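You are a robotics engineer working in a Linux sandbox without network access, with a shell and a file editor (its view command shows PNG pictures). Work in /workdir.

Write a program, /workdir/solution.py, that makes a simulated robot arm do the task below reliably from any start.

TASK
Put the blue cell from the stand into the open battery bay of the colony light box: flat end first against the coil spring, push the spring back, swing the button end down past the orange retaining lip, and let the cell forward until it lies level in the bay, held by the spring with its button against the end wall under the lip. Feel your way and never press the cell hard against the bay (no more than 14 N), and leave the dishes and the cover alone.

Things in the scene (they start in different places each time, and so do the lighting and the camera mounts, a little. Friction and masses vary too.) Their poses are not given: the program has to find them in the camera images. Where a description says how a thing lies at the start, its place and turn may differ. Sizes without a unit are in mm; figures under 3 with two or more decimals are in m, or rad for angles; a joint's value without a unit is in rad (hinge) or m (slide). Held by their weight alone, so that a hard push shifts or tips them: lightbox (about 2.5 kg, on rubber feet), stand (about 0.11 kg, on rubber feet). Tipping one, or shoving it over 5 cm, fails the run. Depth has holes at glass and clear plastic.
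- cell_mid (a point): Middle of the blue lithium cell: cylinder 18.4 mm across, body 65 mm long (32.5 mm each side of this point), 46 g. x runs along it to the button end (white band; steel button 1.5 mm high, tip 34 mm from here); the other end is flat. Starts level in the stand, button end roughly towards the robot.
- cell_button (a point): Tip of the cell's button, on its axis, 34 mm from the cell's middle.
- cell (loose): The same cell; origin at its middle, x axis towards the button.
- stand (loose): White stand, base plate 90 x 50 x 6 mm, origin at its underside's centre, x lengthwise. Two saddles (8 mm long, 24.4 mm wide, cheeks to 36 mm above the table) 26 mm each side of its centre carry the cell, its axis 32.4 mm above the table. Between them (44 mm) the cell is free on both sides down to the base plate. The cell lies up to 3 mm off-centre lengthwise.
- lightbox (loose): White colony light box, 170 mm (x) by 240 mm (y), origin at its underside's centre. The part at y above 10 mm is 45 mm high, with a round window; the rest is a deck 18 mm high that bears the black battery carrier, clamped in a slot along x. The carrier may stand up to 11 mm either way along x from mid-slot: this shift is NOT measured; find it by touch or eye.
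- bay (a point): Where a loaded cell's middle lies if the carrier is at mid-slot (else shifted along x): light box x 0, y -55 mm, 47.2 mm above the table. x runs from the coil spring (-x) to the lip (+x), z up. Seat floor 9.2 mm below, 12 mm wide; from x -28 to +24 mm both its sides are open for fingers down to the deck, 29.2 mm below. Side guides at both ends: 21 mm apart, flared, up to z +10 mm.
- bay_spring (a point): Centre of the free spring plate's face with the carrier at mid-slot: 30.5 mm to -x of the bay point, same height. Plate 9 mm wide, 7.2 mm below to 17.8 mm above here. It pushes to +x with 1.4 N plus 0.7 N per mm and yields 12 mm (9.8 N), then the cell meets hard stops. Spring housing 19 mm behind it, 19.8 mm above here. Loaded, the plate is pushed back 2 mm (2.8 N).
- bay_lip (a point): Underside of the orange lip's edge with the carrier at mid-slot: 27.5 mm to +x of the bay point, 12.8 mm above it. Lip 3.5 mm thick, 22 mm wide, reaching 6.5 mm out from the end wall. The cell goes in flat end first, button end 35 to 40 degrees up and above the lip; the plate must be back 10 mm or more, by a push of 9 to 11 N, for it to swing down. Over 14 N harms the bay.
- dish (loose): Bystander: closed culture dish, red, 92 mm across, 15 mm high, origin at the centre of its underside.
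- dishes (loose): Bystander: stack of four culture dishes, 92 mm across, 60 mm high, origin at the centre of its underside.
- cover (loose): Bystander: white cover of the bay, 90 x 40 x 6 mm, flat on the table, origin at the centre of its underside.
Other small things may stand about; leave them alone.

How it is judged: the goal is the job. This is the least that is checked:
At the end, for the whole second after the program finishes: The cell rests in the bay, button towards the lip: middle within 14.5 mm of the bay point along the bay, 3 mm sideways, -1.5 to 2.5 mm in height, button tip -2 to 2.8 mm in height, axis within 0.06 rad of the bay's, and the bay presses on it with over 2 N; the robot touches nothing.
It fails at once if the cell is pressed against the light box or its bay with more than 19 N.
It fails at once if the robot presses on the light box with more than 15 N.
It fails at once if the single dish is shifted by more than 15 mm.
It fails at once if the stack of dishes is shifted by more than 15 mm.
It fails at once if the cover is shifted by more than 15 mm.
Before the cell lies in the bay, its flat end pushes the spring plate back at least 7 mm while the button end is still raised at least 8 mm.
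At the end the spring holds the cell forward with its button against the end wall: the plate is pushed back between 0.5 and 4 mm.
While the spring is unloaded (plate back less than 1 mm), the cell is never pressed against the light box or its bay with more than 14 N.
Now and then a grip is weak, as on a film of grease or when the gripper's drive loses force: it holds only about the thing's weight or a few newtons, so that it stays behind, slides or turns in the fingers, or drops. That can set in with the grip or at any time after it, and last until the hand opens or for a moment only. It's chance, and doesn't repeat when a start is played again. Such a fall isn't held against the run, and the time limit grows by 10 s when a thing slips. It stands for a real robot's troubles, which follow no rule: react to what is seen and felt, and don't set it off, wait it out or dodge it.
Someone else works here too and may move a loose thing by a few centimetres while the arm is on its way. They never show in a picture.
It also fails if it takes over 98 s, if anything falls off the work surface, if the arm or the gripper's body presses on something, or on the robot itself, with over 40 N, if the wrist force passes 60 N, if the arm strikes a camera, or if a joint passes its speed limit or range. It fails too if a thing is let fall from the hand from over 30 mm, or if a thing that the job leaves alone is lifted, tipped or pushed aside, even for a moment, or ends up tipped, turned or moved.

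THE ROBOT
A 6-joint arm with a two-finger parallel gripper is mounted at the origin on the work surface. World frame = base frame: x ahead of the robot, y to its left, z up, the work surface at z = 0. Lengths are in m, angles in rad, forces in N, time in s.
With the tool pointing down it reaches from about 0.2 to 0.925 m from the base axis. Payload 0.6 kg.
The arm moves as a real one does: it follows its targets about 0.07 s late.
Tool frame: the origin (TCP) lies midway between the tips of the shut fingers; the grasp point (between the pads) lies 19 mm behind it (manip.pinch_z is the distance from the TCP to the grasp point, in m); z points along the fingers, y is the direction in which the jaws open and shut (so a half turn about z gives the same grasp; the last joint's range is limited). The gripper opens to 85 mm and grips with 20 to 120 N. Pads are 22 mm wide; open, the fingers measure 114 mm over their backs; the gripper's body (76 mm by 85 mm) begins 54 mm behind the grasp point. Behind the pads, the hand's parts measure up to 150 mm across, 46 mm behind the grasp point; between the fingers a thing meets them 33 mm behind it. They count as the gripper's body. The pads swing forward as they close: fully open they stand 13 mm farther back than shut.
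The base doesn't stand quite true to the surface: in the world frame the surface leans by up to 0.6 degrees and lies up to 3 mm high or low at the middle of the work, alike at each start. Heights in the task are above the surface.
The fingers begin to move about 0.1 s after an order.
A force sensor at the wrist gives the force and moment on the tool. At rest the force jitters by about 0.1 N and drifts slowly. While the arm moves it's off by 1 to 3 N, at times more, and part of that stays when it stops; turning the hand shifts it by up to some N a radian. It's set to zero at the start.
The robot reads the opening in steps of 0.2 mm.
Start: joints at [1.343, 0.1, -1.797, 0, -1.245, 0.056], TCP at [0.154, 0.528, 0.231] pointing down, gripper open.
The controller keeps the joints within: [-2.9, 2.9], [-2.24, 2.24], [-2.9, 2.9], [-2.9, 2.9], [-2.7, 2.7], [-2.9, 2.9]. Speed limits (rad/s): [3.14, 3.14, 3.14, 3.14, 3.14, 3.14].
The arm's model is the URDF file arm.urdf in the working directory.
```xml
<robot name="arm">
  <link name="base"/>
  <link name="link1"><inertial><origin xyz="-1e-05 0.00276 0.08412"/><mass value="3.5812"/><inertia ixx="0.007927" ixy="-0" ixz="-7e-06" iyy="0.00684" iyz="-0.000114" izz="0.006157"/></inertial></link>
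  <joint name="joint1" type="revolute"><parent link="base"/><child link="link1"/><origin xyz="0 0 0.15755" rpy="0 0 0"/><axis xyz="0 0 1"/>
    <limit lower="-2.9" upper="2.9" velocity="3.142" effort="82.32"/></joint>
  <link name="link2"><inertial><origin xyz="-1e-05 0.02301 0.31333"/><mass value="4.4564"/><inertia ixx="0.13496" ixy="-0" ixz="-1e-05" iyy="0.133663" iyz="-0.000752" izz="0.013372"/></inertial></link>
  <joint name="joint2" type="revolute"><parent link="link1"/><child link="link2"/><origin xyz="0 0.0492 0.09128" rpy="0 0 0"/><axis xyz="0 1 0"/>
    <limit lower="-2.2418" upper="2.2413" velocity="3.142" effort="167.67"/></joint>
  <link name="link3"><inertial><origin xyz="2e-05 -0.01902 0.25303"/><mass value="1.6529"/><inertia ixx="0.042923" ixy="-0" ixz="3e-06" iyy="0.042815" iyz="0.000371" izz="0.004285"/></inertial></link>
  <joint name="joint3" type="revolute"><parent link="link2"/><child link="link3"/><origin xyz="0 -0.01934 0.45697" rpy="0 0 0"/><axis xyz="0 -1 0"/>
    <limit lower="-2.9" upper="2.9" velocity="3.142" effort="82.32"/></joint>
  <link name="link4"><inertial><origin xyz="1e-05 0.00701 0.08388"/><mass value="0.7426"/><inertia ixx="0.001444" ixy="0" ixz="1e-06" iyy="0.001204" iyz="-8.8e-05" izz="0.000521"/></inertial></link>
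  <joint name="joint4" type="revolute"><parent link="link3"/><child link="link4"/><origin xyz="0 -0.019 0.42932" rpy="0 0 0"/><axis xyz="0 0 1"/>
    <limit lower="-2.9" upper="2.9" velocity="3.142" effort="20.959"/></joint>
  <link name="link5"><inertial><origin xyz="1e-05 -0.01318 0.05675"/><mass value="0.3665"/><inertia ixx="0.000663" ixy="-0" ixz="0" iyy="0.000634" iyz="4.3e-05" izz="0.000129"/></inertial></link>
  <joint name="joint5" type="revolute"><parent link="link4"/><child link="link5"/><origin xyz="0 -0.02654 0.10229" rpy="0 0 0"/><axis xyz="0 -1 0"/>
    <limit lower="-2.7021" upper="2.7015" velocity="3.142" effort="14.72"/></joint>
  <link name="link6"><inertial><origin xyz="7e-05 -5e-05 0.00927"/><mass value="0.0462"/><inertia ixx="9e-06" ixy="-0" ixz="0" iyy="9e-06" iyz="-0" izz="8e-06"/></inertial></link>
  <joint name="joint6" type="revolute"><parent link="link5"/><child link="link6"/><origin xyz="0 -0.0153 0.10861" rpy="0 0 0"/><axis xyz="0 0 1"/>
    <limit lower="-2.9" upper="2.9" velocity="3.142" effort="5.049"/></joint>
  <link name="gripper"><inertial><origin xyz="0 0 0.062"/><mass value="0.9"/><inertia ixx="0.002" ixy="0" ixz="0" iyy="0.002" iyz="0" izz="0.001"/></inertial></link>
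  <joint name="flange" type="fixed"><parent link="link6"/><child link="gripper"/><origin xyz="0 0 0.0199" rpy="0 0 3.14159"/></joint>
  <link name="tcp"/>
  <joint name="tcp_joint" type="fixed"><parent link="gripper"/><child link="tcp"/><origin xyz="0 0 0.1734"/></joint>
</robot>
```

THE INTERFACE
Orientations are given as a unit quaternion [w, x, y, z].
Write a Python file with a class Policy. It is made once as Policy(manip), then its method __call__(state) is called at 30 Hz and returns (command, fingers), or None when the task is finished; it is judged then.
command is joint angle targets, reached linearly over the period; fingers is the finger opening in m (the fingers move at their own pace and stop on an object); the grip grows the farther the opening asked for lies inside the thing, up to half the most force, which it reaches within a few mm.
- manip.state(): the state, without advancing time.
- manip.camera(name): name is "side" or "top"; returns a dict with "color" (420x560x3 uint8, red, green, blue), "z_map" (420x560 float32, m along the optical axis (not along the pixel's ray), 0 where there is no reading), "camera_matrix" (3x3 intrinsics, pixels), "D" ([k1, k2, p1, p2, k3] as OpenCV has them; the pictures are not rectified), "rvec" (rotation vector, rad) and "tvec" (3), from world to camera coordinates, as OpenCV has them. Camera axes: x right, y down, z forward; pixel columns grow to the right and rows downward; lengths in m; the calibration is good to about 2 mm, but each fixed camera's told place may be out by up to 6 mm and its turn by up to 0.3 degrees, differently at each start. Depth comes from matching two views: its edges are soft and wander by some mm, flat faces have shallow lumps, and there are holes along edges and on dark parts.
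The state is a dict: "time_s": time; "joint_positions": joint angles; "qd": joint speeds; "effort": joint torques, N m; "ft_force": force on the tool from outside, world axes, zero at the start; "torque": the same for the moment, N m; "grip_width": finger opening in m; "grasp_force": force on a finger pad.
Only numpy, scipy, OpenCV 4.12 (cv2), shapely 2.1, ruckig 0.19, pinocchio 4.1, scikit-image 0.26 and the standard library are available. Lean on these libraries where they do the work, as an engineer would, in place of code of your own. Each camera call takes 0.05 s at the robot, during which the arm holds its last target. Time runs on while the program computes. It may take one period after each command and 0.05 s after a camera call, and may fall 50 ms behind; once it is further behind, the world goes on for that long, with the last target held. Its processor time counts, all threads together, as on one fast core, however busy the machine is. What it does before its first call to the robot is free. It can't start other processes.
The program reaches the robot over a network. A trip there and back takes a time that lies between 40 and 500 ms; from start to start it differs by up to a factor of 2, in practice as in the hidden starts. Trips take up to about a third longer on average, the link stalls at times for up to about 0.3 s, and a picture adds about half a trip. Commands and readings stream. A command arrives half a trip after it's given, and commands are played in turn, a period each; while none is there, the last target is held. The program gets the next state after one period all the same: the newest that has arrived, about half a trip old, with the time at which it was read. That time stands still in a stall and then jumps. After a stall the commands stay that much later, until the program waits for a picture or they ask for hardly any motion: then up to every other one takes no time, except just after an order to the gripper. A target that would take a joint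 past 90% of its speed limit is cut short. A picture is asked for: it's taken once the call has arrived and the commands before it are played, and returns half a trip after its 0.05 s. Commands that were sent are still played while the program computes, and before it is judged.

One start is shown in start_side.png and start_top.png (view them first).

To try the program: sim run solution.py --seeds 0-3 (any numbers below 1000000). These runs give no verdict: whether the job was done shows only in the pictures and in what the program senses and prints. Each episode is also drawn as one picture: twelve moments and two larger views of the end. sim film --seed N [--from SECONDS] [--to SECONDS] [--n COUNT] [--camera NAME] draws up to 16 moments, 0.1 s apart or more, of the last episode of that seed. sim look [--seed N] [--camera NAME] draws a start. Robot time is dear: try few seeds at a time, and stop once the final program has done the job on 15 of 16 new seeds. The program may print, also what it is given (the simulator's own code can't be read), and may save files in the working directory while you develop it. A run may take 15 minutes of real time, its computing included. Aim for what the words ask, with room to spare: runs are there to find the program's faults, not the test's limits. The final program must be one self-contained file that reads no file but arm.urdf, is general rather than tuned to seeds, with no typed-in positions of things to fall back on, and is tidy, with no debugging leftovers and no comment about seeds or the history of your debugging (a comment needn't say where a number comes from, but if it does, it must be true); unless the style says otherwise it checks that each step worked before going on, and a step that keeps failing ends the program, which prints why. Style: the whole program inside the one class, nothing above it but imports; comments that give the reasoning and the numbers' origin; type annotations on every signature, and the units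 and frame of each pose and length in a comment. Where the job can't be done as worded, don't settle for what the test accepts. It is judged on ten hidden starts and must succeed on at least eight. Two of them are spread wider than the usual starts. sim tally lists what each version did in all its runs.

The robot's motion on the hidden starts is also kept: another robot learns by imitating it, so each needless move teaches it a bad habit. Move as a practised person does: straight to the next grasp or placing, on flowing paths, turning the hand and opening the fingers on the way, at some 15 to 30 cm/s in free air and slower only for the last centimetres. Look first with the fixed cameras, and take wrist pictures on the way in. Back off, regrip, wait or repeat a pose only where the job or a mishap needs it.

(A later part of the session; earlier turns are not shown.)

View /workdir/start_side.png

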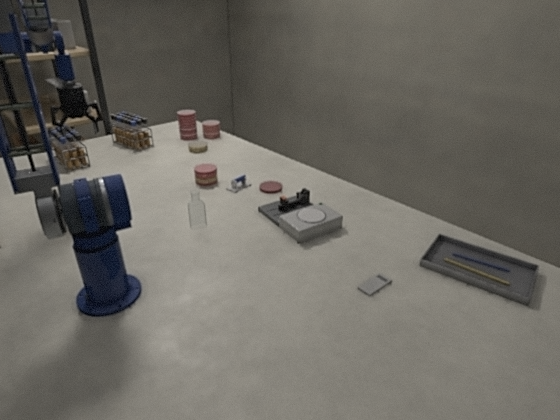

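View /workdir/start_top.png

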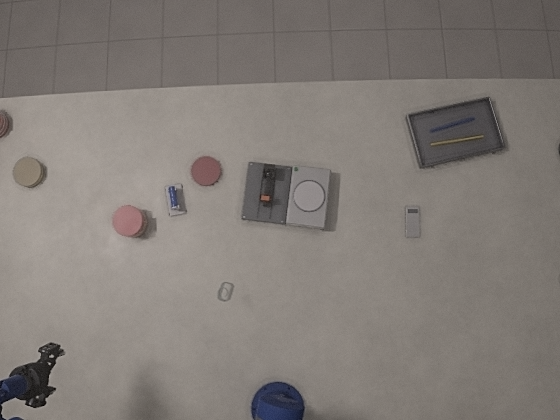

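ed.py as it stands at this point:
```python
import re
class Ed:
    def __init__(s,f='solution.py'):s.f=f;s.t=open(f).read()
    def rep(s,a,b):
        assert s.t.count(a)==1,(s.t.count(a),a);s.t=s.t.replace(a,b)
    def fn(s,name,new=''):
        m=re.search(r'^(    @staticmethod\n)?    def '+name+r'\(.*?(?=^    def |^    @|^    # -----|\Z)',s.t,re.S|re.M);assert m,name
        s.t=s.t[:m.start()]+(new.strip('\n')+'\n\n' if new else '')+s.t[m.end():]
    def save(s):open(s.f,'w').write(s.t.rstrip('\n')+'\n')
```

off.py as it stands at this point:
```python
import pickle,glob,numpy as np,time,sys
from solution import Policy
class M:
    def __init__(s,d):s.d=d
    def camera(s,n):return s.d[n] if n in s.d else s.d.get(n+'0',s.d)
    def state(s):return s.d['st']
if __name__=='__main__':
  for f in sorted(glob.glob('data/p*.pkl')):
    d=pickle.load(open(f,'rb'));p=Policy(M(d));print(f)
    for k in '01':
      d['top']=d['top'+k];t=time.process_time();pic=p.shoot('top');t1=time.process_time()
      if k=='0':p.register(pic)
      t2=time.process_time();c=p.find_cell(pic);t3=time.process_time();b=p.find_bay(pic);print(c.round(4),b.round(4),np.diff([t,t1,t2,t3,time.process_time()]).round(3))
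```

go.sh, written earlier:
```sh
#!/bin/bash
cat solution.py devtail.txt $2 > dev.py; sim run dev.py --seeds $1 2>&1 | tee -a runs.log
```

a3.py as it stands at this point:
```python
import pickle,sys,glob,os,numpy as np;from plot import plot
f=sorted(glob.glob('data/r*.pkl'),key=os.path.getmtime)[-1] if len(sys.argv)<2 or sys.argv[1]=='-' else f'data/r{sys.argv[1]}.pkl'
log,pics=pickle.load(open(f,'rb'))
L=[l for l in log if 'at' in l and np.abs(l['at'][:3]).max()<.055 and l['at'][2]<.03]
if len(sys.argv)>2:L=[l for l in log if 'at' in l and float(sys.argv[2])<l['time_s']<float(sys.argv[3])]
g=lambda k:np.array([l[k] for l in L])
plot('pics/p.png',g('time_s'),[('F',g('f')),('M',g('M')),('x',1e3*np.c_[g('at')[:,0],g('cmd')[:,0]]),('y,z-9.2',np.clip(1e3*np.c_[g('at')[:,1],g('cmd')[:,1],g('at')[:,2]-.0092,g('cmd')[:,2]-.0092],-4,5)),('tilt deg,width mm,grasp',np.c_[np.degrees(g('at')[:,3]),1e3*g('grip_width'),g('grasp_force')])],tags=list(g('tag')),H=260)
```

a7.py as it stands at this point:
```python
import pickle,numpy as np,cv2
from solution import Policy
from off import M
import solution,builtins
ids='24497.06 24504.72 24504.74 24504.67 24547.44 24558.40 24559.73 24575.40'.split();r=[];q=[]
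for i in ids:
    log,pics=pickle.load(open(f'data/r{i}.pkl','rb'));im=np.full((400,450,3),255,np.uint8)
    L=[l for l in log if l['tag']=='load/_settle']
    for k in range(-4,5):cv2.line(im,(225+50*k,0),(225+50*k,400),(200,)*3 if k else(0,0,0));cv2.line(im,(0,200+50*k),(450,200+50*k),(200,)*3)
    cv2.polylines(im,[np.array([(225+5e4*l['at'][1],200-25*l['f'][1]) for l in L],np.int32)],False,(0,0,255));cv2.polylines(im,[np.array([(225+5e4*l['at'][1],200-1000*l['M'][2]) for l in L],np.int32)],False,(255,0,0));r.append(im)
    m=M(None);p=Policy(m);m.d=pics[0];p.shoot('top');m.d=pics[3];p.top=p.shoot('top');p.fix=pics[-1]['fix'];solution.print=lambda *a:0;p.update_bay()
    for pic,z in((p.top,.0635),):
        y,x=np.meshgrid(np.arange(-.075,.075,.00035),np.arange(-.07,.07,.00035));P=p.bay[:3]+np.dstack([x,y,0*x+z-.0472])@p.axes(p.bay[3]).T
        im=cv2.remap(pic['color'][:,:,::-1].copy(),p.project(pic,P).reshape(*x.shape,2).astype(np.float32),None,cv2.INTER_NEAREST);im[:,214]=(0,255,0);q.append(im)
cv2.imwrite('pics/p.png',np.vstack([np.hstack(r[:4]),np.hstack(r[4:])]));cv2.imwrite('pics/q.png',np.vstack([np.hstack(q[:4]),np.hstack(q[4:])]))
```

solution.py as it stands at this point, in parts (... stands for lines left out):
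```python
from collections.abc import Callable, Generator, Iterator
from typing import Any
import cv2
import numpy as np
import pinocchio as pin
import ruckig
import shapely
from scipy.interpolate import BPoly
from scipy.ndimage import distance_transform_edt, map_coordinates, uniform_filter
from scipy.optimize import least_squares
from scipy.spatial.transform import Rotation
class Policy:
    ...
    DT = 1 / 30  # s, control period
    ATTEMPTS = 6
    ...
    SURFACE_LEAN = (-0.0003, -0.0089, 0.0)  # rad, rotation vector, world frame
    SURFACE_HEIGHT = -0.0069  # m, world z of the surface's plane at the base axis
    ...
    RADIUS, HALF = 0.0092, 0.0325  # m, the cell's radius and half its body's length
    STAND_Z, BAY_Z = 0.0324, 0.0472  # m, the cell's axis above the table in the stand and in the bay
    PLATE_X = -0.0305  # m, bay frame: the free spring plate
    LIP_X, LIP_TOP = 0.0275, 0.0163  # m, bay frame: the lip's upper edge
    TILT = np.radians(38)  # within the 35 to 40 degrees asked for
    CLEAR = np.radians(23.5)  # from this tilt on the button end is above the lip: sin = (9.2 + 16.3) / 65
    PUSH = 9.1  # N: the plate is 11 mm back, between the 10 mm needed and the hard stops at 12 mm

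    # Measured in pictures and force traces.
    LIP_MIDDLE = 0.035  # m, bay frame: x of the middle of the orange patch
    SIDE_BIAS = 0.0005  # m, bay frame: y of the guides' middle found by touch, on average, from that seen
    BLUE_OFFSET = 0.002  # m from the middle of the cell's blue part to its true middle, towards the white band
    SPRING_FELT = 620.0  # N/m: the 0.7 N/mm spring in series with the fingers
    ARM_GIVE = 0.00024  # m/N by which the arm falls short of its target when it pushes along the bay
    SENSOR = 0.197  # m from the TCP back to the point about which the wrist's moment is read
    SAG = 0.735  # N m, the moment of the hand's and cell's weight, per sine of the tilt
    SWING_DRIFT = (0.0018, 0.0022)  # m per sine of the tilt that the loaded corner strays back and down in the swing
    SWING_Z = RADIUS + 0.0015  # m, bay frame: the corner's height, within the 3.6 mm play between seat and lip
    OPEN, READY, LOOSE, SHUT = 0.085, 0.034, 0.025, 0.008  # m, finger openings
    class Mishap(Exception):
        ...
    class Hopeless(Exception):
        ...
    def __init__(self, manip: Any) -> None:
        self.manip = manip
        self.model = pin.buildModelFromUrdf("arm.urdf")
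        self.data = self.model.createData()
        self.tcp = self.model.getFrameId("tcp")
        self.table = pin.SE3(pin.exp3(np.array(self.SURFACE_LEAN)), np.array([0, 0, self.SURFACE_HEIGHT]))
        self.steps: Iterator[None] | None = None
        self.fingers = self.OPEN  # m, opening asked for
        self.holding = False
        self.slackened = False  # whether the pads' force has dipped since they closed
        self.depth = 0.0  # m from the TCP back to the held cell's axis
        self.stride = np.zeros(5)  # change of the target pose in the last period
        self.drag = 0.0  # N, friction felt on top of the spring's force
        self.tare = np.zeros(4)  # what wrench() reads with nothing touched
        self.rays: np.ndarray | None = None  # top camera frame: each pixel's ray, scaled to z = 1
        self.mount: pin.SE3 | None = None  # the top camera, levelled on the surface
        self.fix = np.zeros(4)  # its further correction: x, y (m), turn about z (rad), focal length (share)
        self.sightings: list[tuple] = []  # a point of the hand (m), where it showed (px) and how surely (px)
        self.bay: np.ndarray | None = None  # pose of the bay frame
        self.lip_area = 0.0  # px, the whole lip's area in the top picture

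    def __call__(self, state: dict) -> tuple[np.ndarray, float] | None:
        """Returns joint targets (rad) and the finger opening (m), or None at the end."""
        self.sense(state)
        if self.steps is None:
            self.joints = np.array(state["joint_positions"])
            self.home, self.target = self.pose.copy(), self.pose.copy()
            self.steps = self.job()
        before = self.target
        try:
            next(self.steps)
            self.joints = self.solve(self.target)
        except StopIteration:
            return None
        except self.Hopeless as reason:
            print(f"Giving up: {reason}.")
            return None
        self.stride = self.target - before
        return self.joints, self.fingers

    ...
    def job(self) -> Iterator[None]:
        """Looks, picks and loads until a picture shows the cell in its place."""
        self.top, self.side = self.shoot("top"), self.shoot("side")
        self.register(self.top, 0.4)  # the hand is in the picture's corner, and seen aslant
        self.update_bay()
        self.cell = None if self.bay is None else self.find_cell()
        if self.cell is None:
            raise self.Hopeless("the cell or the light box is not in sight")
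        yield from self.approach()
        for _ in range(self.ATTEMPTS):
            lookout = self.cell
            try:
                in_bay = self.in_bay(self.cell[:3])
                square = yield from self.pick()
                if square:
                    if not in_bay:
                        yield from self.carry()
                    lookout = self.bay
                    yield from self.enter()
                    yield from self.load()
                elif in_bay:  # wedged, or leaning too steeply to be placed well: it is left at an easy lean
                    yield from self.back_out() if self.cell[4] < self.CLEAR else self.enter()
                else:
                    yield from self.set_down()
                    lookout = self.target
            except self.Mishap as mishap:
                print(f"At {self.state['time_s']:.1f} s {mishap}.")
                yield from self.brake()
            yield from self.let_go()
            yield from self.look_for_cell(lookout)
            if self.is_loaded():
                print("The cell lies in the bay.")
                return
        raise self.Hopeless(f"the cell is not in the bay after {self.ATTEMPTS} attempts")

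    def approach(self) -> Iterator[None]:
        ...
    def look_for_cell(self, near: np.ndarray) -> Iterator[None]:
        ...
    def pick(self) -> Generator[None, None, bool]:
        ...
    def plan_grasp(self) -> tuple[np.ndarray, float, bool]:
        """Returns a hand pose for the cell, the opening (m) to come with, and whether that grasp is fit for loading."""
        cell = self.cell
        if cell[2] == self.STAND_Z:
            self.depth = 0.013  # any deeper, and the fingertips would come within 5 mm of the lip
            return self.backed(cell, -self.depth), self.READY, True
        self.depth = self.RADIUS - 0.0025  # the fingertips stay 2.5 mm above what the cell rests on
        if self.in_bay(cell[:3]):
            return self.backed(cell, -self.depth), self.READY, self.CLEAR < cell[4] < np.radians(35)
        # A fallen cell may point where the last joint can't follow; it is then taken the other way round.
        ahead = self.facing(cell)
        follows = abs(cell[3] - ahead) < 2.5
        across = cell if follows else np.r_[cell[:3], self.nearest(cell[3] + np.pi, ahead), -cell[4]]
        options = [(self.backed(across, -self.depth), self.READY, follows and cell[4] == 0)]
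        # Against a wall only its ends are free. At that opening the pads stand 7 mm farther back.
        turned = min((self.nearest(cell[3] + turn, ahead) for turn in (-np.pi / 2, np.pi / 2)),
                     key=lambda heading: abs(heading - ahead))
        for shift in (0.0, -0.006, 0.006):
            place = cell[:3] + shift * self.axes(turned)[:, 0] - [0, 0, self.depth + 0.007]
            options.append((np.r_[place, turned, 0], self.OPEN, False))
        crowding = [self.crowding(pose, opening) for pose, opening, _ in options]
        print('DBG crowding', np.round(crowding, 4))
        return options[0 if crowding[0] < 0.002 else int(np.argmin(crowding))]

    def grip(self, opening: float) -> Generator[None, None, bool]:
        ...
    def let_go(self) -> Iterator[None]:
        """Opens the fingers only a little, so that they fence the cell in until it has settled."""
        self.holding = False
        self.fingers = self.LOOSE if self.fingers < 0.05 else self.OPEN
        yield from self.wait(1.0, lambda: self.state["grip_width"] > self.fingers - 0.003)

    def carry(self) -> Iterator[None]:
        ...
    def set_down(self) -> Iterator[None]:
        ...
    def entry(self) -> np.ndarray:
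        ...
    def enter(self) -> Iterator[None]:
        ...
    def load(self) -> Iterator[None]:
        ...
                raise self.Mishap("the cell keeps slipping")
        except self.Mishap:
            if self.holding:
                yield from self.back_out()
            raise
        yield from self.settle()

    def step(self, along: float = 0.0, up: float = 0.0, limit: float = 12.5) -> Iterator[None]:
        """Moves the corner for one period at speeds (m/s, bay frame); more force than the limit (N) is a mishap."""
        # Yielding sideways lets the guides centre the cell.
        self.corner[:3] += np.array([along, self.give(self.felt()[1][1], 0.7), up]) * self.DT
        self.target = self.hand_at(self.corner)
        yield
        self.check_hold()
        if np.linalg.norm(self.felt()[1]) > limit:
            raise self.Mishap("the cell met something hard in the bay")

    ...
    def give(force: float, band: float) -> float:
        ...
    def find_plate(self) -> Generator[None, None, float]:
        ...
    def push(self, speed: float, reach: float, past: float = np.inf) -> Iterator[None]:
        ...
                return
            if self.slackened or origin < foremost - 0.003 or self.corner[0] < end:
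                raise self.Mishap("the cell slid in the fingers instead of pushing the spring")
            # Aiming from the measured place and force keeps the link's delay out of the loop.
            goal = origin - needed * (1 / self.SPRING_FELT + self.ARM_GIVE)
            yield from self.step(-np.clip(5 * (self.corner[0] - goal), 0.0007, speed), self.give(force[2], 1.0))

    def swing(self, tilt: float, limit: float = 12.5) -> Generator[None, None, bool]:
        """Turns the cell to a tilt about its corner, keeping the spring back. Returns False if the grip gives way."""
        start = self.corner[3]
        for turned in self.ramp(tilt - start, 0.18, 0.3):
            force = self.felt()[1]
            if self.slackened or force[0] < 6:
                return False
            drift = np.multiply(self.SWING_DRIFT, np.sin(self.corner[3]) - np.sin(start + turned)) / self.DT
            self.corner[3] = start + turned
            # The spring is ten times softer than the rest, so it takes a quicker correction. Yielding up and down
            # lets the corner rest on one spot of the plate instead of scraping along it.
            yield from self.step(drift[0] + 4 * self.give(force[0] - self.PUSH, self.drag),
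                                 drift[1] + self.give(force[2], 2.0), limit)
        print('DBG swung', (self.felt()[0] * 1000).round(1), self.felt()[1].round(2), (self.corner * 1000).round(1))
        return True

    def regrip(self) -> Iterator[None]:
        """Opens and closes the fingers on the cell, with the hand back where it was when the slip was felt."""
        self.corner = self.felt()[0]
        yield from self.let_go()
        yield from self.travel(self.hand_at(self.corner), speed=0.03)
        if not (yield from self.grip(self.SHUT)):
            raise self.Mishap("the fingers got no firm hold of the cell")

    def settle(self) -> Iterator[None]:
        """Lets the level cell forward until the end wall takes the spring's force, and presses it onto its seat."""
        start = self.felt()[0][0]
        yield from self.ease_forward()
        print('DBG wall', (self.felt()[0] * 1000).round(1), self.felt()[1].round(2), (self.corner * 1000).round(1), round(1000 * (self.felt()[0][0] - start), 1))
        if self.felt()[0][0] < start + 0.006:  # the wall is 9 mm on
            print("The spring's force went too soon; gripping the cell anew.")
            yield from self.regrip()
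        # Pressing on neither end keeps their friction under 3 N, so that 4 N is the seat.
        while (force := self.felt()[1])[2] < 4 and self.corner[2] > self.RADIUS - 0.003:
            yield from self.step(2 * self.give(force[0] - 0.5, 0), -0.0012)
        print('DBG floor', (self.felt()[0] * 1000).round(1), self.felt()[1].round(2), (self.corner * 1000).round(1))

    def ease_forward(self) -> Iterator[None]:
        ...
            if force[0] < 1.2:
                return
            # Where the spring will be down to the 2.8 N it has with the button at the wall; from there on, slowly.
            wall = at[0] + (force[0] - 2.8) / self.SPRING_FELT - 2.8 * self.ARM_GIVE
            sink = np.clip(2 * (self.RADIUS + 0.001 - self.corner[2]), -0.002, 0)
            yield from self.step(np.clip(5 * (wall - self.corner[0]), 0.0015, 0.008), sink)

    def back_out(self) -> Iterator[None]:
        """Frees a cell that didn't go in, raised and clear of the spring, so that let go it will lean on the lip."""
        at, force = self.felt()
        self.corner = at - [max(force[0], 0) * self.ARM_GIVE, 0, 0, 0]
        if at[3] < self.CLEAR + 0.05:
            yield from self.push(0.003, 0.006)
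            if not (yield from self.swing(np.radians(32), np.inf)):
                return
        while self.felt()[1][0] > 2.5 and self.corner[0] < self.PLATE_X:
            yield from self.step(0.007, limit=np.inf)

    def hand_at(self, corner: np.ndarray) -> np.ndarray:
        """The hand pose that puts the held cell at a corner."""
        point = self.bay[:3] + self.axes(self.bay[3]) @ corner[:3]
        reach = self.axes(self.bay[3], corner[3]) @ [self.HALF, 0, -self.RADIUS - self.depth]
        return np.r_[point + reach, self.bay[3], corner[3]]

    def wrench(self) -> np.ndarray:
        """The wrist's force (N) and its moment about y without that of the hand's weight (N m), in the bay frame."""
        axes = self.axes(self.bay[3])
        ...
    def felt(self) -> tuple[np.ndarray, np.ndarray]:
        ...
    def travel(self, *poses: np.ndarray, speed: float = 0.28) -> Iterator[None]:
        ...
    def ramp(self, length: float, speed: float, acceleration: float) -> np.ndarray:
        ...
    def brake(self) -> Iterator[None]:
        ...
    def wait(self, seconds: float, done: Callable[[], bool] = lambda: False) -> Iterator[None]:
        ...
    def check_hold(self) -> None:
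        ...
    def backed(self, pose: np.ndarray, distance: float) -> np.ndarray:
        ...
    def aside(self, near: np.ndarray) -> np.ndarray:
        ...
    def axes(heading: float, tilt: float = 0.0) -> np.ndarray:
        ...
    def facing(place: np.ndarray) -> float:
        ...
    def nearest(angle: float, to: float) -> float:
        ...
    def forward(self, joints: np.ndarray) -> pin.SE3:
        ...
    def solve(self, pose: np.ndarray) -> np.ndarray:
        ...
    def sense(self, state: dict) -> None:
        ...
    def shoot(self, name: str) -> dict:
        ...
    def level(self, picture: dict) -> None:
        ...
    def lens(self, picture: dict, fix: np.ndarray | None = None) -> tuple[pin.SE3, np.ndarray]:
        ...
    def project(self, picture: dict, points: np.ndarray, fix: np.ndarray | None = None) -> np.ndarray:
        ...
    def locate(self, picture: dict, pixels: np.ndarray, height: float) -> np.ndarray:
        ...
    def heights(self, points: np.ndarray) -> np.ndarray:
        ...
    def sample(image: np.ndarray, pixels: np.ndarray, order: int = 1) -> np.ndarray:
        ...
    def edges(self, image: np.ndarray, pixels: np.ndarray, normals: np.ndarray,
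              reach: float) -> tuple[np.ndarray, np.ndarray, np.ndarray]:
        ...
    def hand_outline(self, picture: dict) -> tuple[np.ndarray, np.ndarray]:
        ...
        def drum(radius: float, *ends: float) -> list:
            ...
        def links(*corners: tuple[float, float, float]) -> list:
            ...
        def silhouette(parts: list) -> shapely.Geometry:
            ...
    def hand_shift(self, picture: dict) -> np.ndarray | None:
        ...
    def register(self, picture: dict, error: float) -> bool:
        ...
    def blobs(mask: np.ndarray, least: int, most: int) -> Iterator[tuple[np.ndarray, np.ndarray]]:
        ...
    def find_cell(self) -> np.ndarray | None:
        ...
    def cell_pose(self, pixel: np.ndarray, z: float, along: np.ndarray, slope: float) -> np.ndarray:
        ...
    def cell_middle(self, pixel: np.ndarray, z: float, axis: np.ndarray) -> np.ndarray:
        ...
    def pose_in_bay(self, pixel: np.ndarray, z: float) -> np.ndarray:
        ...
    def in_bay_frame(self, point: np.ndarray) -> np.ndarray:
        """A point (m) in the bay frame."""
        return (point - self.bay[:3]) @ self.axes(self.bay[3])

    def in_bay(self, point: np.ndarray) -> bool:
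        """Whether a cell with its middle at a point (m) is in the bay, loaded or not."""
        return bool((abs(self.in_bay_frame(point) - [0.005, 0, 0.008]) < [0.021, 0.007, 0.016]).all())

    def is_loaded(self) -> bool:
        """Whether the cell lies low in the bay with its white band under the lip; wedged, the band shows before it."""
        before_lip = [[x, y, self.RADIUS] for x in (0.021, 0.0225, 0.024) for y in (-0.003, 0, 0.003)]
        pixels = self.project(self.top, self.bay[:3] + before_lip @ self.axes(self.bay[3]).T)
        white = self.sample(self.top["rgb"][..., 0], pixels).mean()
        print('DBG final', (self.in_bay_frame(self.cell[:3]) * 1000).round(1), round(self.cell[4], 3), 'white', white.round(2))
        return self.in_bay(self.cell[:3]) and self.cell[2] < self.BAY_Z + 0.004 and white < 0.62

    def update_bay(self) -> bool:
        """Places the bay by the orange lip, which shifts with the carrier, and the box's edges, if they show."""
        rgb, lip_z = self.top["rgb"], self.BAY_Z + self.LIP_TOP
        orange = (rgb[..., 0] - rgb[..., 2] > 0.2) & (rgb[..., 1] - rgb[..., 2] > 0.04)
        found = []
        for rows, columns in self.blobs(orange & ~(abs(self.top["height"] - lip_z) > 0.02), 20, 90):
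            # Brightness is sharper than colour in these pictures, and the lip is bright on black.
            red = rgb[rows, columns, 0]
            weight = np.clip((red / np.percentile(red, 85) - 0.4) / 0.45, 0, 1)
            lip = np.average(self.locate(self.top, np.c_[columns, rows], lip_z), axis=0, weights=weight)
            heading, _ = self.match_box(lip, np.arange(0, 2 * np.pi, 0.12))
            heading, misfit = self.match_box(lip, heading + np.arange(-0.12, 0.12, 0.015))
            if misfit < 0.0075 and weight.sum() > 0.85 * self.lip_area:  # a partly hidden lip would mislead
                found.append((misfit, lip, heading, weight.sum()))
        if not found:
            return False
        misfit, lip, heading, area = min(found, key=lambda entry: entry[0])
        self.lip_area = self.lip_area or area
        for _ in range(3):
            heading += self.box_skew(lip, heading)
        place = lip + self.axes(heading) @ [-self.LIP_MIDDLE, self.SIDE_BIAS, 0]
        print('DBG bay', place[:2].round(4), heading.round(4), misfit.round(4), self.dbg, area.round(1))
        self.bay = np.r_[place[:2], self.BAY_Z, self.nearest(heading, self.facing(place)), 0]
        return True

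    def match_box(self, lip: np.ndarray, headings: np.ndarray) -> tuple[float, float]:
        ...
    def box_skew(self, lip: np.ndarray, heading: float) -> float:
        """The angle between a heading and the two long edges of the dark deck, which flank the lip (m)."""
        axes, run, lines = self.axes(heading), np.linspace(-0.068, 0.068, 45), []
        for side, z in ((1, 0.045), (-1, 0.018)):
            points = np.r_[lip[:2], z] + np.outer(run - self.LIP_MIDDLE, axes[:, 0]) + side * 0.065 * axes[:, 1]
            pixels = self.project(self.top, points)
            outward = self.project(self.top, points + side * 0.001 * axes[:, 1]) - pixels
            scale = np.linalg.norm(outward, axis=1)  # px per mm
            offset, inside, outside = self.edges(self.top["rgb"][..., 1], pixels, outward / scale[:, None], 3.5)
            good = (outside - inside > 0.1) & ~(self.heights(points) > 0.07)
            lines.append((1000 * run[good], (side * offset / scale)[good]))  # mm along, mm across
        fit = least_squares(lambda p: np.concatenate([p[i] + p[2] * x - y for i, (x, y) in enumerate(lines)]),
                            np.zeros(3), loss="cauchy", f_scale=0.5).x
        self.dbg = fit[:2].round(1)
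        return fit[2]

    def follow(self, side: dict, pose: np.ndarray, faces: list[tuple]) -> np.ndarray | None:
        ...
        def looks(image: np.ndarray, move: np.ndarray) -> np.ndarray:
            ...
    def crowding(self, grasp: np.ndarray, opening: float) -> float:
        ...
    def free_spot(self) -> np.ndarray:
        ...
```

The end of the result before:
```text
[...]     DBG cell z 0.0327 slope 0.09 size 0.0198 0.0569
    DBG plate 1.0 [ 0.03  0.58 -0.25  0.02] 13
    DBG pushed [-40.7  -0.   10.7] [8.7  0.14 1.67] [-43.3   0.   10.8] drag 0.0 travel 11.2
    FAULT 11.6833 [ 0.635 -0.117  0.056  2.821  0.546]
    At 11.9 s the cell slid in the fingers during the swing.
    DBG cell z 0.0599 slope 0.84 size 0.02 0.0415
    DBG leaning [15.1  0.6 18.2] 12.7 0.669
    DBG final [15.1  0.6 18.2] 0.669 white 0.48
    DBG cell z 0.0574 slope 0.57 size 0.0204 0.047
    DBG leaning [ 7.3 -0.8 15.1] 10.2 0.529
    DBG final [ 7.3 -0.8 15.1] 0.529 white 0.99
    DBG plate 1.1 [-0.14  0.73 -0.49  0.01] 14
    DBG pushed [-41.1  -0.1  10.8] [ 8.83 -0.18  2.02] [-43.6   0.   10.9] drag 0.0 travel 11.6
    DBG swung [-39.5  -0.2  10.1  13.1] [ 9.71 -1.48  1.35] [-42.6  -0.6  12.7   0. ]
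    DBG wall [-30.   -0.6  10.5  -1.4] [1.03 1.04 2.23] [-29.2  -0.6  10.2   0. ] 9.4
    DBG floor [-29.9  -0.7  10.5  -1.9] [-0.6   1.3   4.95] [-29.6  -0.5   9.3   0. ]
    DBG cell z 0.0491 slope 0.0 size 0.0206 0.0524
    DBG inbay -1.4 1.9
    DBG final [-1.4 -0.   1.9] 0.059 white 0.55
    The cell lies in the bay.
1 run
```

```bash
cd /workdir; cat > p6.py <<'E'
from ed import Ed
e=Ed()
e.rep('''                    yield from self.load()
''','''                    yield from self.load()
                    if self.unsure or self.slackened:
                        yield from self.press_home()
''')
e.rep('''                square = yield from self.pick()
''','''                square = yield from self.pick()
                self.unsure = in_bay
''')
e.rep('''        self.corner = self.felt()[0]
        yield from self.let_go()''','''        self.corner, self.unsure = self.felt()[0], True
        yield from self.let_go()''')
e.rep('''        self.depth = 0.0 ''','''        self.unsure = False  # whether the cell was gripped in the bay, and so may be a degree or two off square
        self.depth = 0.0 ''')
e.rep('''    def back_out(self)''','''    def press_home(self) -> Iterator[None]:
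        """Levels a loaded cell that may have one end a little high, with the shut fingertips on its middle."""
        yield from self.let_go()
        back = self.bay + [0, 0, self.RADIUS, 0, 0]  # the hand pose with the fingertips on the seated cell
        yield from self.travel(self.backed(back, 0.008), speed=0.1)
        self.fingers = 0.0
        yield from self.wait(1.0, lambda: self.state["grip_width"] < 0.002)
        rest = self.force[2]
        yield from self.travel(self.backed(back, 0.003), speed=0.03)
        while self.force[2] - rest < 4.5 and self.target[2] > back[2] - 0.002:  # N; the ends' friction is about 3
            self.target = self.backed(self.target, -0.0012 * self.DT)
            yield

    def back_out(self)''')
e.rep('''        self.holding = False
        self.fingers = self.LOOSE''','''        self.holding = False
        if self.fingers == 0:  # the shut fingertips hold nothing
            return
        self.fingers = self.LOOSE''')
e.save()
E
python3 p6.py
cat > f_press.txt <<'E'

def fault(s,st): s.unsure=True
E
cat > f_wedge.txt <<'E'

def fault(s,st):
    if not hasattr(s,'_f') and s._tag.startswith('swing') and s.target[4]<.2: s._f=1; print('FAULT'); return dict(st,grip_width=.008)
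E
cat > f_hard.txt <<'E'

def fault(s,st):
    if not hasattr(s,'_f') and s._tag.startswith('swing') and s.target[4]<.15: s._f=1; print('FAULT'); return dict(st,ft_force=st['ft_force']+[0,0,10])
E
F="grep -v -e DBG.fix -e DBG.follow -e DBG.bay -e DBG.cell -e DBG.inbay";./go.sh 18-19 f_press.txt | $F; ./go.sh 20 f_wedge.txt | $F; ./go.sh 21 f_hard.txt | $F
cat > a9.py <<'E'
import pickle,glob,os,sys,numpy as np,cv2
r=[]
for f in sorted(glob.glob('data/r*.pkl'),key=os.path.getmtime)[-4:]:
    log,pics=pickle.load(open(f,'rb'));L=[l for l in log if l['tag']=='press_home'];im=np.full((400,450,3),255,np.uint8)
    for k in range(-4,5):cv2.line(im,(225+50*k,0),(225+50*k,400),(200,)*3 if k else(0,0,0));cv2.line(im,(0,350+50*(k-4)),(450,350+50*(k-4)),(200,)*3)
    if L:cv2.polylines(im,[np.array([(225+5e4*(l['pose'][2]-.0564),350-50*(l['force'][2]-L[0]['force'][2])) for l in L],np.int32)],False,(0,0,255))
    cv2.putText(im,f,(5,15),0,.5,(0,0,0));r.append(im)
cv2.imwrite('pics/q.png',np.hstack(r))
E
python3 a9.py
```

View /workdir/pics/q.png

```text
seed 18: ran (29.08 s, 0.26 s of it while the program computed)
  peaks (forces smoothed over 0.04 s; joint_speed as a share of its limit): {'wrist_N': 10.15, 'joint_speed': 0.26}; upsets: ['lightbox was moved 35 mm at 7.0 s']
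    ID 25235.55
    DBG plate -0.4 [-0.58 -0.25 -0.34 -0.02] 15
    DBG pushed [-42.2  -0.1  10.7] [ 8.69 -0.2   2.11] [-45.2  -0.   10.8] drag 0.0 travel 11.3
    DBG swung [-40.7  -0.2  10.   15.6] [ 9.23 -2.07 -0.34] [-43.9  -0.7  12.5   0. ]
    DBG wall [-31.2  -0.9  10.4  -1.2] [ 1.18  1.52 -1.77] [-30.3  -0.8  10.2   0. ] 9.5
    DBG floor [-31.2  -1.    9.8  -1. ] [-0.38  0.97  4.09] [-31.   -0.6   8.8   0. ]
    DBG final [-3.7  0.  -2.6] 0.0 white 0.26
    The cell lies in the bay.
seed 19: ran (27.22 s, 0.41 s of it while the program computed)
  peaks (forces smoothed over 0.04 s; joint_speed as a share of its limit): {'wrist_N': 9.94, 'joint_speed': 0.25}
    ID 25235.51
    DBG plate 1.0 [-0.04  0.37 -1.08  0.  ] 14
    DBG pushed [-41.    0.   10.7] [8.69 0.53 2.32] [-43.6   0.   10.9] drag 0.0 travel 11.5
    DBG swung [-39.5  -0.   10.2  11.5] [ 9.46 -1.49  0.42] [-42.6  -0.6  12.7   0. ]
    DBG wall [-30.1  -0.6  10.3  -1. ] [ 1.09  1.46 -0.83] [-29.3  -0.7  10.2   0. ] 9.4
    DBG floor [-30.   -0.9   9.3  -0.9] [0.13 0.04 4.11] [-29.8  -0.5   8.7   0. ]
    DBG final [-1.9  0.   0.1] 0.002 white 0.6
    The cell lies in the bay.
2 run
seed 20: ran (54.02 s, 0.06 s of it while the program computed)
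  peaks (forces smoothed over 0.04 s; joint_speed as a share of its limit): {'wrist_N': 9.93, 'joint_speed': 0.39}; upsets: ['lightbox was moved 26 mm at 5.8 s']
    ID 25291.71
    At 7.9 s the grip has slackened, so the cell may have shifted.
    DBG leaning [ 9.4  0.1 15.8] 7.1 0.559
    DBG final [ 9.4  0.1 15.8] 0.559 white 0.26
    DBG plate 0.3 [-0.95  0.33 -1.48  0.02] 15
    DBG pushed [-41.6  -0.1  10.8] [ 8.61 -0.1   2.92] [-44.3  -0.   11. ] drag 0.0 travel 11.4
    FAULT
    At 18.1 s the cell slipped out of the fingers.
    DBG final [-5.3 -0.   3.9] 0.119 white 1.1
    DBG pushed [-41.8   0.    8.6] [8.62 1.78 2.28] [-45.    0.3   9.5] drag 0.0 travel inf
    DBG swung [-4.310e+01  2.000e-01  8.800e+00  5.635e+02] [ 9.53 -0.07  2.39] [-4.590e+01  5.000e-01  8.800e+00  5.585e+02]
    DBG leaning [ 7.   0.8 15.1] 8.5 0.526
    DBG final [ 7.   0.8 15.1] 0.526 white 0.36
    DBG plate -0.1 [-1.17  0.71 -1.37  0.02] 18
    DBG pushed [-41.9  -0.2  10.7] [8.76 0.6  2.27] [-44.7   0.   10.9] drag 0.0 travel 11.3
    DBG swung [-40.   -0.2  10.   14.7] [ 9.73 -0.41  0.82] [-43.7  -0.   12.6   0. ]
    DBG wall [-30.7  -0.1  10.5  -1.5] [ 1.16 -0.29 -1.36] [-29.7  -0.1  10.2   0. ] 9.4
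    DBG floor [-30.6  -0.1  10.5  -2. ] [-0.14 -0.46  4.37] [-30.2  -0.1   9.2   0. ]
    DBG final [-2.6 -0.  -2.2] 0.0 white 0.33
    The cell lies in the bay.
1 run
seed 21: ran (40.67 s, 0.27 s of it while the program computed)
  peaks (forces smoothed over 0.04 s; joint_speed as a share of its limit): {'wrist_N': 10.07, 'joint_speed': 0.31}
    ID 25377.25
    DBG plate 0.2 [ 0.01  0.33 -0.21 -0.  ] 13
    DBG pushed [-41.8  -0.   10.7] [ 8.61 -0.3   2.09] [-44.5  -0.   10.8] drag 0.0 travel 11.4
    FAULT
    DBG pushed [-41.1  -0.   10.5] [ 9.08 -1.63 10.56] [-43.3  -0.   10.5] drag 0.0 travel inf
    DBG swung [-42.   -0.   10.4 562.6] [ 9.22 -0.86  2.96] [-4.420e+01 -3.000e-01  1.040e+01  5.585e+02]
    At 18.3 s the cell met something hard in the bay.
    DBG leaning [ 8.1 -2.2 15.4] 11.5 0.539
    DBG final [ 8.1 -2.2 15.4] 0.539 white 0.44
    DBG plate 0.8 [ 0.14  0.28 -0.38  0.01] 15
    DBG pushed [-41.1  -0.1  10.8] [ 8.63 -0.81  2.59] [-43.9  -0.   11. ] drag 0.0 travel 11.4
    DBG swung [-39.5  -0.4  10.5  11.1] [ 9.88 -2.32  0.3 ] [-42.6  -1.1  12.7   0. ]
    DBG wall [-30.7  -1.   10.6  -1.3] [1.14 2.82 4.34] [-29.8  -0.8  10.2   0. ] 8.9
    DBG floor [-30.7  -1.   10.6  -1.3] [1.14 2.82 4.34] [-29.8  -0.8  10.2   0. ]
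    DBG final [-1.7  0.  -0.6] 0.0 white 0.43
    The cell lies in the bay.
1 run
```

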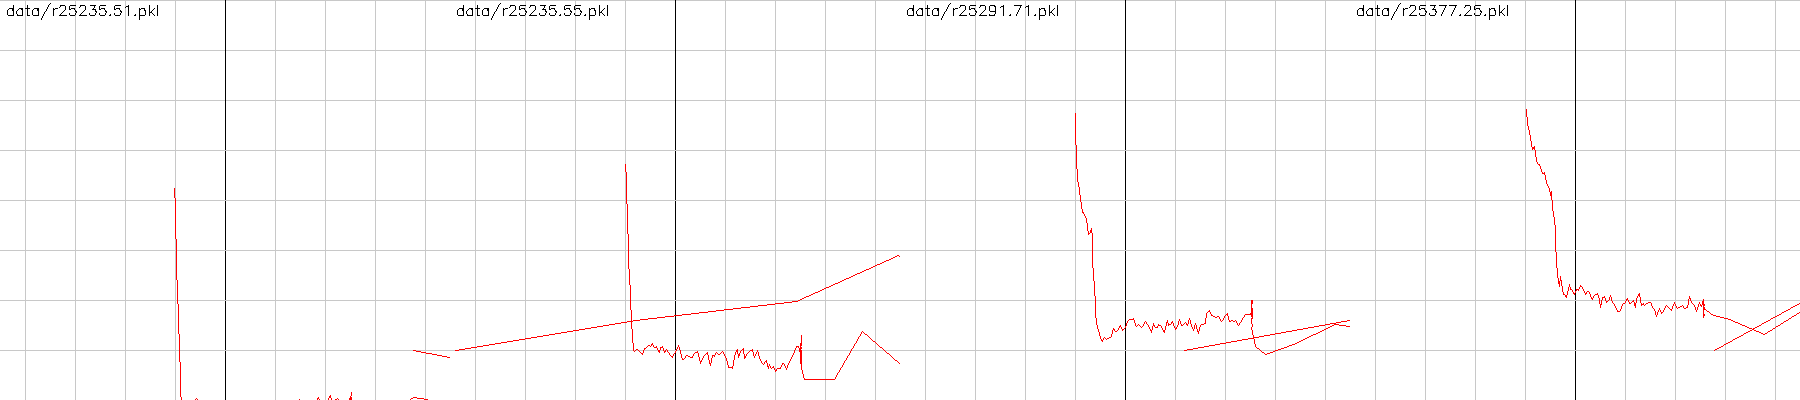

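```bash
cd /workdir; cat > a10.py <<'E'
import pickle,glob,numpy as np,cv2,solution
from solution import Policy
from off import M
solution.print=lambda *a:0
r=[]
for f in sorted(glob.glob('data/r*.pkl')):
    log,pics=pickle.load(open(f,'rb'));m=M(None);p=Policy(m);m.d=pics[0];p.shoot('top')
    for k,c in enumerate(pics):
        if c['name']!='top' or k<4 or c['bay'] is None:continue
        m.d=c;p.top=p.shoot('top');p.fix=c['fix'];p.bay=np.r_[c['bay'][:4],0];p.cell=p.find_cell()
        if p.cell is None or not p.in_bay(p.cell[:3]) or p.cell[4]>p.CLEAR:continue
        def S(xs,ys):
            px=p.project(p.top,p.bay[:3]+[[x,y,.0092] for x in xs for y in ys]@p.axes(p.bay[3]).T);return np.array([p.sample(p.top['rgb'][...,i],px) for i in range(3)])
        ys=(-.003,0,.003);a=S((.021,.0225,.024),ys).mean(1);b=S((.0195,.021,.0225),ys).mean(1);mid=S(np.arange(-.015,.012,.003),ys).mean(1)
        print(f[6:14],'last' if k==len(pics)-1 else '    ',(p.in_bay_frame(p.cell[:3])*1e3).round(1),'R %.2f R-mid %.2f | R2-mid %.2f  blue share %.2f'%(a[0],a[0]-mid[0],b[0]-mid[0],(b[2]-b[0])/(mid[2]-mid[0])))
E
python3 a10.py
```

```text
23709.95      [-5.2  0.   4. ] R 0.98 R-mid 0.57 | R2-mid 0.35  blue share 0.38
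23709.95      [-4.3  0.   3.2] R 0.81 R-mid 0.41 | R2-mid 0.19  blue share 0.51
23709.95      [-4.1  0.   3.1] R 0.76 R-mid 0.36 | R2-mid 0.16  blue share 0.53
23709.95 last [-3.3 -0.   4.8] R 0.69 R-mid 0.29 | R2-mid 0.11  blue share 0.54
23709.97      [-5.8 -0.   9.6] R 0.75 R-mid 0.43 | R2-mid 0.57  blue share -0.02
23709.97      [-5.3 -0.   6.8] R 0.82 R-mid 0.51 | R2-mid 0.60  blue share 0.13
23709.97      [-4.1  0.   9.9] R 0.86 R-mid 0.55 | R2-mid 0.62  blue share 0.17
23709.97      [-4.2 -0.  10. ] R 0.81 R-mid 0.49 | R2-mid 0.60  blue share 0.15
23709.97      [-4.7 -0.   9.3] R 0.81 R-mid 0.49 | R2-mid 0.61  blue share 0.11
23709.97 last [-4.7  0.   8. ] R 0.85 R-mid 0.53 | R2-mid 0.61  blue share 0.17
23710.03 last [-2.7 -0.  -1.3] R 0.39 R-mid -0.01 | R2-mid -0.00  blue share 0.64
24300.66 last [-2.9  0.   0.1] R 0.34 R-mid -0.03 | R2-mid -0.01  blue share 0.62
24300.68 last [-3.4 -0.   0.5] R 0.27 R-mid -0.15 | R2-mid -0.07  blue share 0.50
24300.71 last [-2.8  0.  -0.2] R 0.42 R-mid -0.00 | R2-mid -0.01  blue share 0.61
24301.15 last [-2.1  0.  -0.6] R 0.40 R-mid -0.02 | R2-mid -0.01  blue share 0.70
24497.06 last [-0.9  0.   0.7] R 0.38 R-mid 0.10 | R2-mid 0.10  blue share 0.81
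24504.67 last [-2.7  0.  -1. ] R 0.32 R-mid -0.03 | R2-mid -0.02  blue share 0.65
24504.72 last [-2.8  0.   0.2] R 0.40 R-mid -0.03 | R2-mid -0.02  blue share 0.58
24504.74 last [-1.5  0.   0.7] R 0.42 R-mid 0.01 | R2-mid 0.02  blue share 0.71
24547.44 last [-1.3 -0.   0.8] R 0.51 R-mid 0.04 | R2-mid 0.06  blue share 0.73
24558.40 last [-4.2 -0.  -2.2] R 0.32 R-mid -0.08 | R2-mid -0.04  blue share 0.46
24559.73 last [-2.3  0.   1.8] R 0.42 R-mid 0.02 | R2-mid 0.01  blue share 0.62
24575.40 last [-2.1 -0.  -1. ] R 0.42 R-mid -0.03 | R2-mid -0.01  blue share 0.70
24706.03 last [-4.  -0.  -0.7] R 0.35 R-mid -0.05 | R2-mid -0.04  blue share 0.51
24754.15 last [-2.3  0.   1.1] R 0.51 R-mid 0.01 | R2-mid 0.02  blue share 0.70
24833.63 last [-2.8  0.   0.2] R 0.50 R-mid 0.01 | R2-mid -0.00  blue share 0.72
24869.64 last [0.6 0.  1.5] R 0.42 R-mid 0.06 | R2-mid 0.06  blue share 0.67
25089.92 last [-1.4 -0.   1.9] R 0.55 R-mid -0.01 | R2-mid -0.00  blue share 0.68
25235.51 last [-1.9  0.   0.1] R 0.60 R-mid 0.05 | R2-mid 0.09  blue share 0.73
25235.55 last [-3.7  0.  -2.6] R 0.26 R-mid -0.08 | R2-mid -0.03  blue share 0.61
25291.71      [-5.3 -0.   3.9] R 1.10 R-mid 0.72 | R2-mid 0.58  blue share 0.39
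25291.71 last [-2.6 -0.  -2.2] R 0.33 R-mid -0.06 | R2-mid -0.03  blue share 0.68
25377.25 last [-1.7  0.  -0.6] R 0.43 R-mid -0.02 | R2-mid -0.02  blue share 0.69
```

```bash
cd /workdir; cp solution.py v3dbg.py; cat > p7.py <<'E'
from ed import Ed
import re
e=Ed()
e.fn('is_loaded','''
    def is_loaded(self) -> bool:
        """Whether the cell lies low in the bay with its white band under the lip; wedged, the band shows before it."""
        def redness(xs: np.ndarray) -> float:
            back = np.array([[x, y, self.RADIUS] for x in xs for y in (-0.003, 0, 0.003)])  # m, bay frame
            pixels = self.project(self.top, self.bay[:3] + back @ self.axes(self.bay[3]).T)
            return self.sample(self.top["rgb"][..., 0], pixels).mean()

        # Pictures of loaded cells gave up to 0.1, those of wedged ones 0.3 or more.
        white = redness(np.linspace(0.021, 0.024, 3)) - redness(np.linspace(-0.015, 0.009, 9))
        return self.in_bay(self.cell[:3]) and self.cell[2] < self.BAY_Z + 0.0045 and white < 0.2
''')
e.fn('back_out','''
    def back_out(self) -> Iterator[None]:
        """Frees a cell that didn't go in, raised and clear of the spring, so that let go it will lean on the lip."""
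        # Going back to where the last reading was taken undoes the commands that were under way since.
        at, force = self.felt()
        self.corner = at - [np.clip(force[0], 0, self.PUSH) * self.ARM_GIVE, 0, 0, 0]
        self.target = self.hand_at(self.corner)
        yield from self.wait(0.8, lambda: np.linalg.norm(self.felt()[1]) < 11)
        if at[3] < self.CLEAR + 0.05:
            yield from self.push(0.003, 0.006)
            if not (yield from self.swing(np.radians(32))):
                return
        while self.felt()[1][0] > 2.5 and self.corner[0] < self.PLATE_X:  # N; the commands under way do the rest
            yield from self.step(0.007)
''')
e.rep('''    def step(self, along: float = 0.0, up: float = 0.0, limit: float = 12.5) -> Iterator[None]:
        """Moves the corner for one period at speeds (m/s, bay frame); more force than the limit (N) is a mishap."""''','''    def step(self, along: float, up: float = 0.0) -> Iterator[None]:
        """Moves the corner for one period at the given speeds (m/s, bay frame), watching the grip and the force."""''')
e.rep("> limit:","> self.TOO_HARD:")
e.rep("def swing(self, tilt: float, limit: float = 12.5)","def swing(self, tilt: float)")
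e.rep("2.0), limit)","2.0))")
e.rep('''
    # Measured in pictures''','''    TOO_HARD = 12.5  # N, short of the 14 N that harm the bay

    # Measured in pictures''')
e.rep("self.target[2] > back[2] - 0.002:","self.target[2] > back[2] - 0.003:")
e.rep('''        print('DBG floor',''','''        self.unsure |= force[2] < 4
        print('DBG floor',''')
e.rep("# whether the cell was gripped in the bay, and so may be a degree or two off square","# whether the cell may not lie level: gripped in the bay, or its seat not felt")
e.rep('''        self.bay: np.ndarray | None = None  # pose of the bay frame
''','''        self.top: dict = {}  # the pictures that the two poses below rest on
        self.side: dict = {}
        self.cell: np.ndarray | None = None  # pose of the cell's middle when last seen
        self.bay: np.ndarray | None = None  # pose of the bay frame
''')
e.rep('''        self.stride =  np''' if 0 else '''        self.stride = np.zeros(5)''','''        self.corner = self.entry()  # the corner asked for while loading
        self.stride = np.zeros(5)''')
e.rep('''            self.home, self.target = self.pose.copy(), self.pose.copy()''','''            self.home, self.target = self.pose.copy(), self.pose.copy()  # hand poses: the first, and that asked for''')
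e.rep("        self.dbg = fit[:2].round(1)\n","")
e.rep(", self.dbg,",",")
e.rep("        misfit, lip, heading, area = min(","        _, lip, heading, area = min(")
e.rep("heading.round(4), misfit.round(4),","heading.round(4),")
e.save()
open('dbg_solution.py','w').write(open('solution.py').read())
e.t=re.sub(r"^ *print\('DBG.*\n","",e.t,flags=re.M);e.save()
E
python3 p7.py; awk 'length>120{print FILENAME": "FNR": "length}' solution.py; grep -n -e DBG -e dbg solution.py; wc -l solution.py
cat > reach.py <<'E'
import numpy as np,pickle,glob
from solution import Policy
B=[]
for f in glob.glob('data/r*.pkl'):
    log,pics=pickle.load(open(f,'rb'));b=pics[-1]['bay'];g=pics[2]['target'];B.append([*b[:2],np.hypot(*b[:2]),b[3]-np.pi,*g[:2],g[3]-np.pi])
print(np.min(B,0).round(2),np.max(B,0).round(2))
p=Policy(None);p.depth=.013
for x,y,h in[(.68,-.1,0),(.72,-.1,0),(.75,-.1,0),(.77,-.1,0),(.7,-.28,.5),(.7,-.28,-.5),(.74,-.28,-.3),(.36,0,.6),(.36,-.2,-.6),(.36,-.2,.6)]:
    p.joints=np.array([0,.5,-1.7,0,-1,0.]);p.bay=np.array([x,y,.0472,np.pi+h,0]);a=np.array([.55,.2,.02,np.pi,0]);hv=p.hand_at(p.entry())+[0,0,.04,0,0]
    try:
        p.joints=p.solve(a);p.target=a;p.force=np.zeros(3);Q=[]
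        for _ in p.travel(p.backed(a,.05),p.backed(a,.11),hv+[0,0,.04,0,0],hv):p.joints=p.solve(p.target);Q.append(p.joints)
        print(x,y,h,p.solve(p.hand_at(p.entry()-[.016,0,0,0])).round(2),(abs(np.diff(Q,axis=0)).max()*30).round(2))
    except Exception as e:print(x,y,h,e)
E
python3 reach.py
```

```text
solution.py: 649: 121
900 solution.py
[ 0.43 -0.21  0.45 -0.34  0.39  0.09 -0.49] [0.66 0.03 0.67 0.31 0.63 0.29 0.45]
0.68 -0.1 0 [-0.08  0.98 -0.99 -0.05 -1.83 -0.08] 0.82
0.72 -0.1 0 [-0.08  1.09 -0.8  -0.05 -1.91 -0.08] 0.96
0.75 -0.1 0 [-0.07  1.18 -0.62 -0.05 -1.99 -0.08] 1.12
0.77 -0.1 0 [-0.07  1.26 -0.47 -0.05 -2.06 -0.08] 1.25
0.7 -0.28 0.5 [-0.19  1.01 -0.96 -0.4  -1.69 -0.62] 0.73
0.7 -0.28 -0.5 [-0.37  1.17 -0.63  0.09 -1.99  0.13] 0.99
0.74 -0.28 -0.3 [-0.32  1.36 -0.3  -0.01 -2.14 -0.02] 1.27
0.36 0 0.6 [ 0.26  0.34 -2.05 -0.21 -1.38 -0.23] 0.73
0.36 -0.2 -0.6 [-0.49  0.47 -1.84  0.07 -1.48  0.08] 0.61
0.36 -0.2 0.6 [-0.13  0.34 -2.07 -0.44 -1.28 -0.48] 0.7
```

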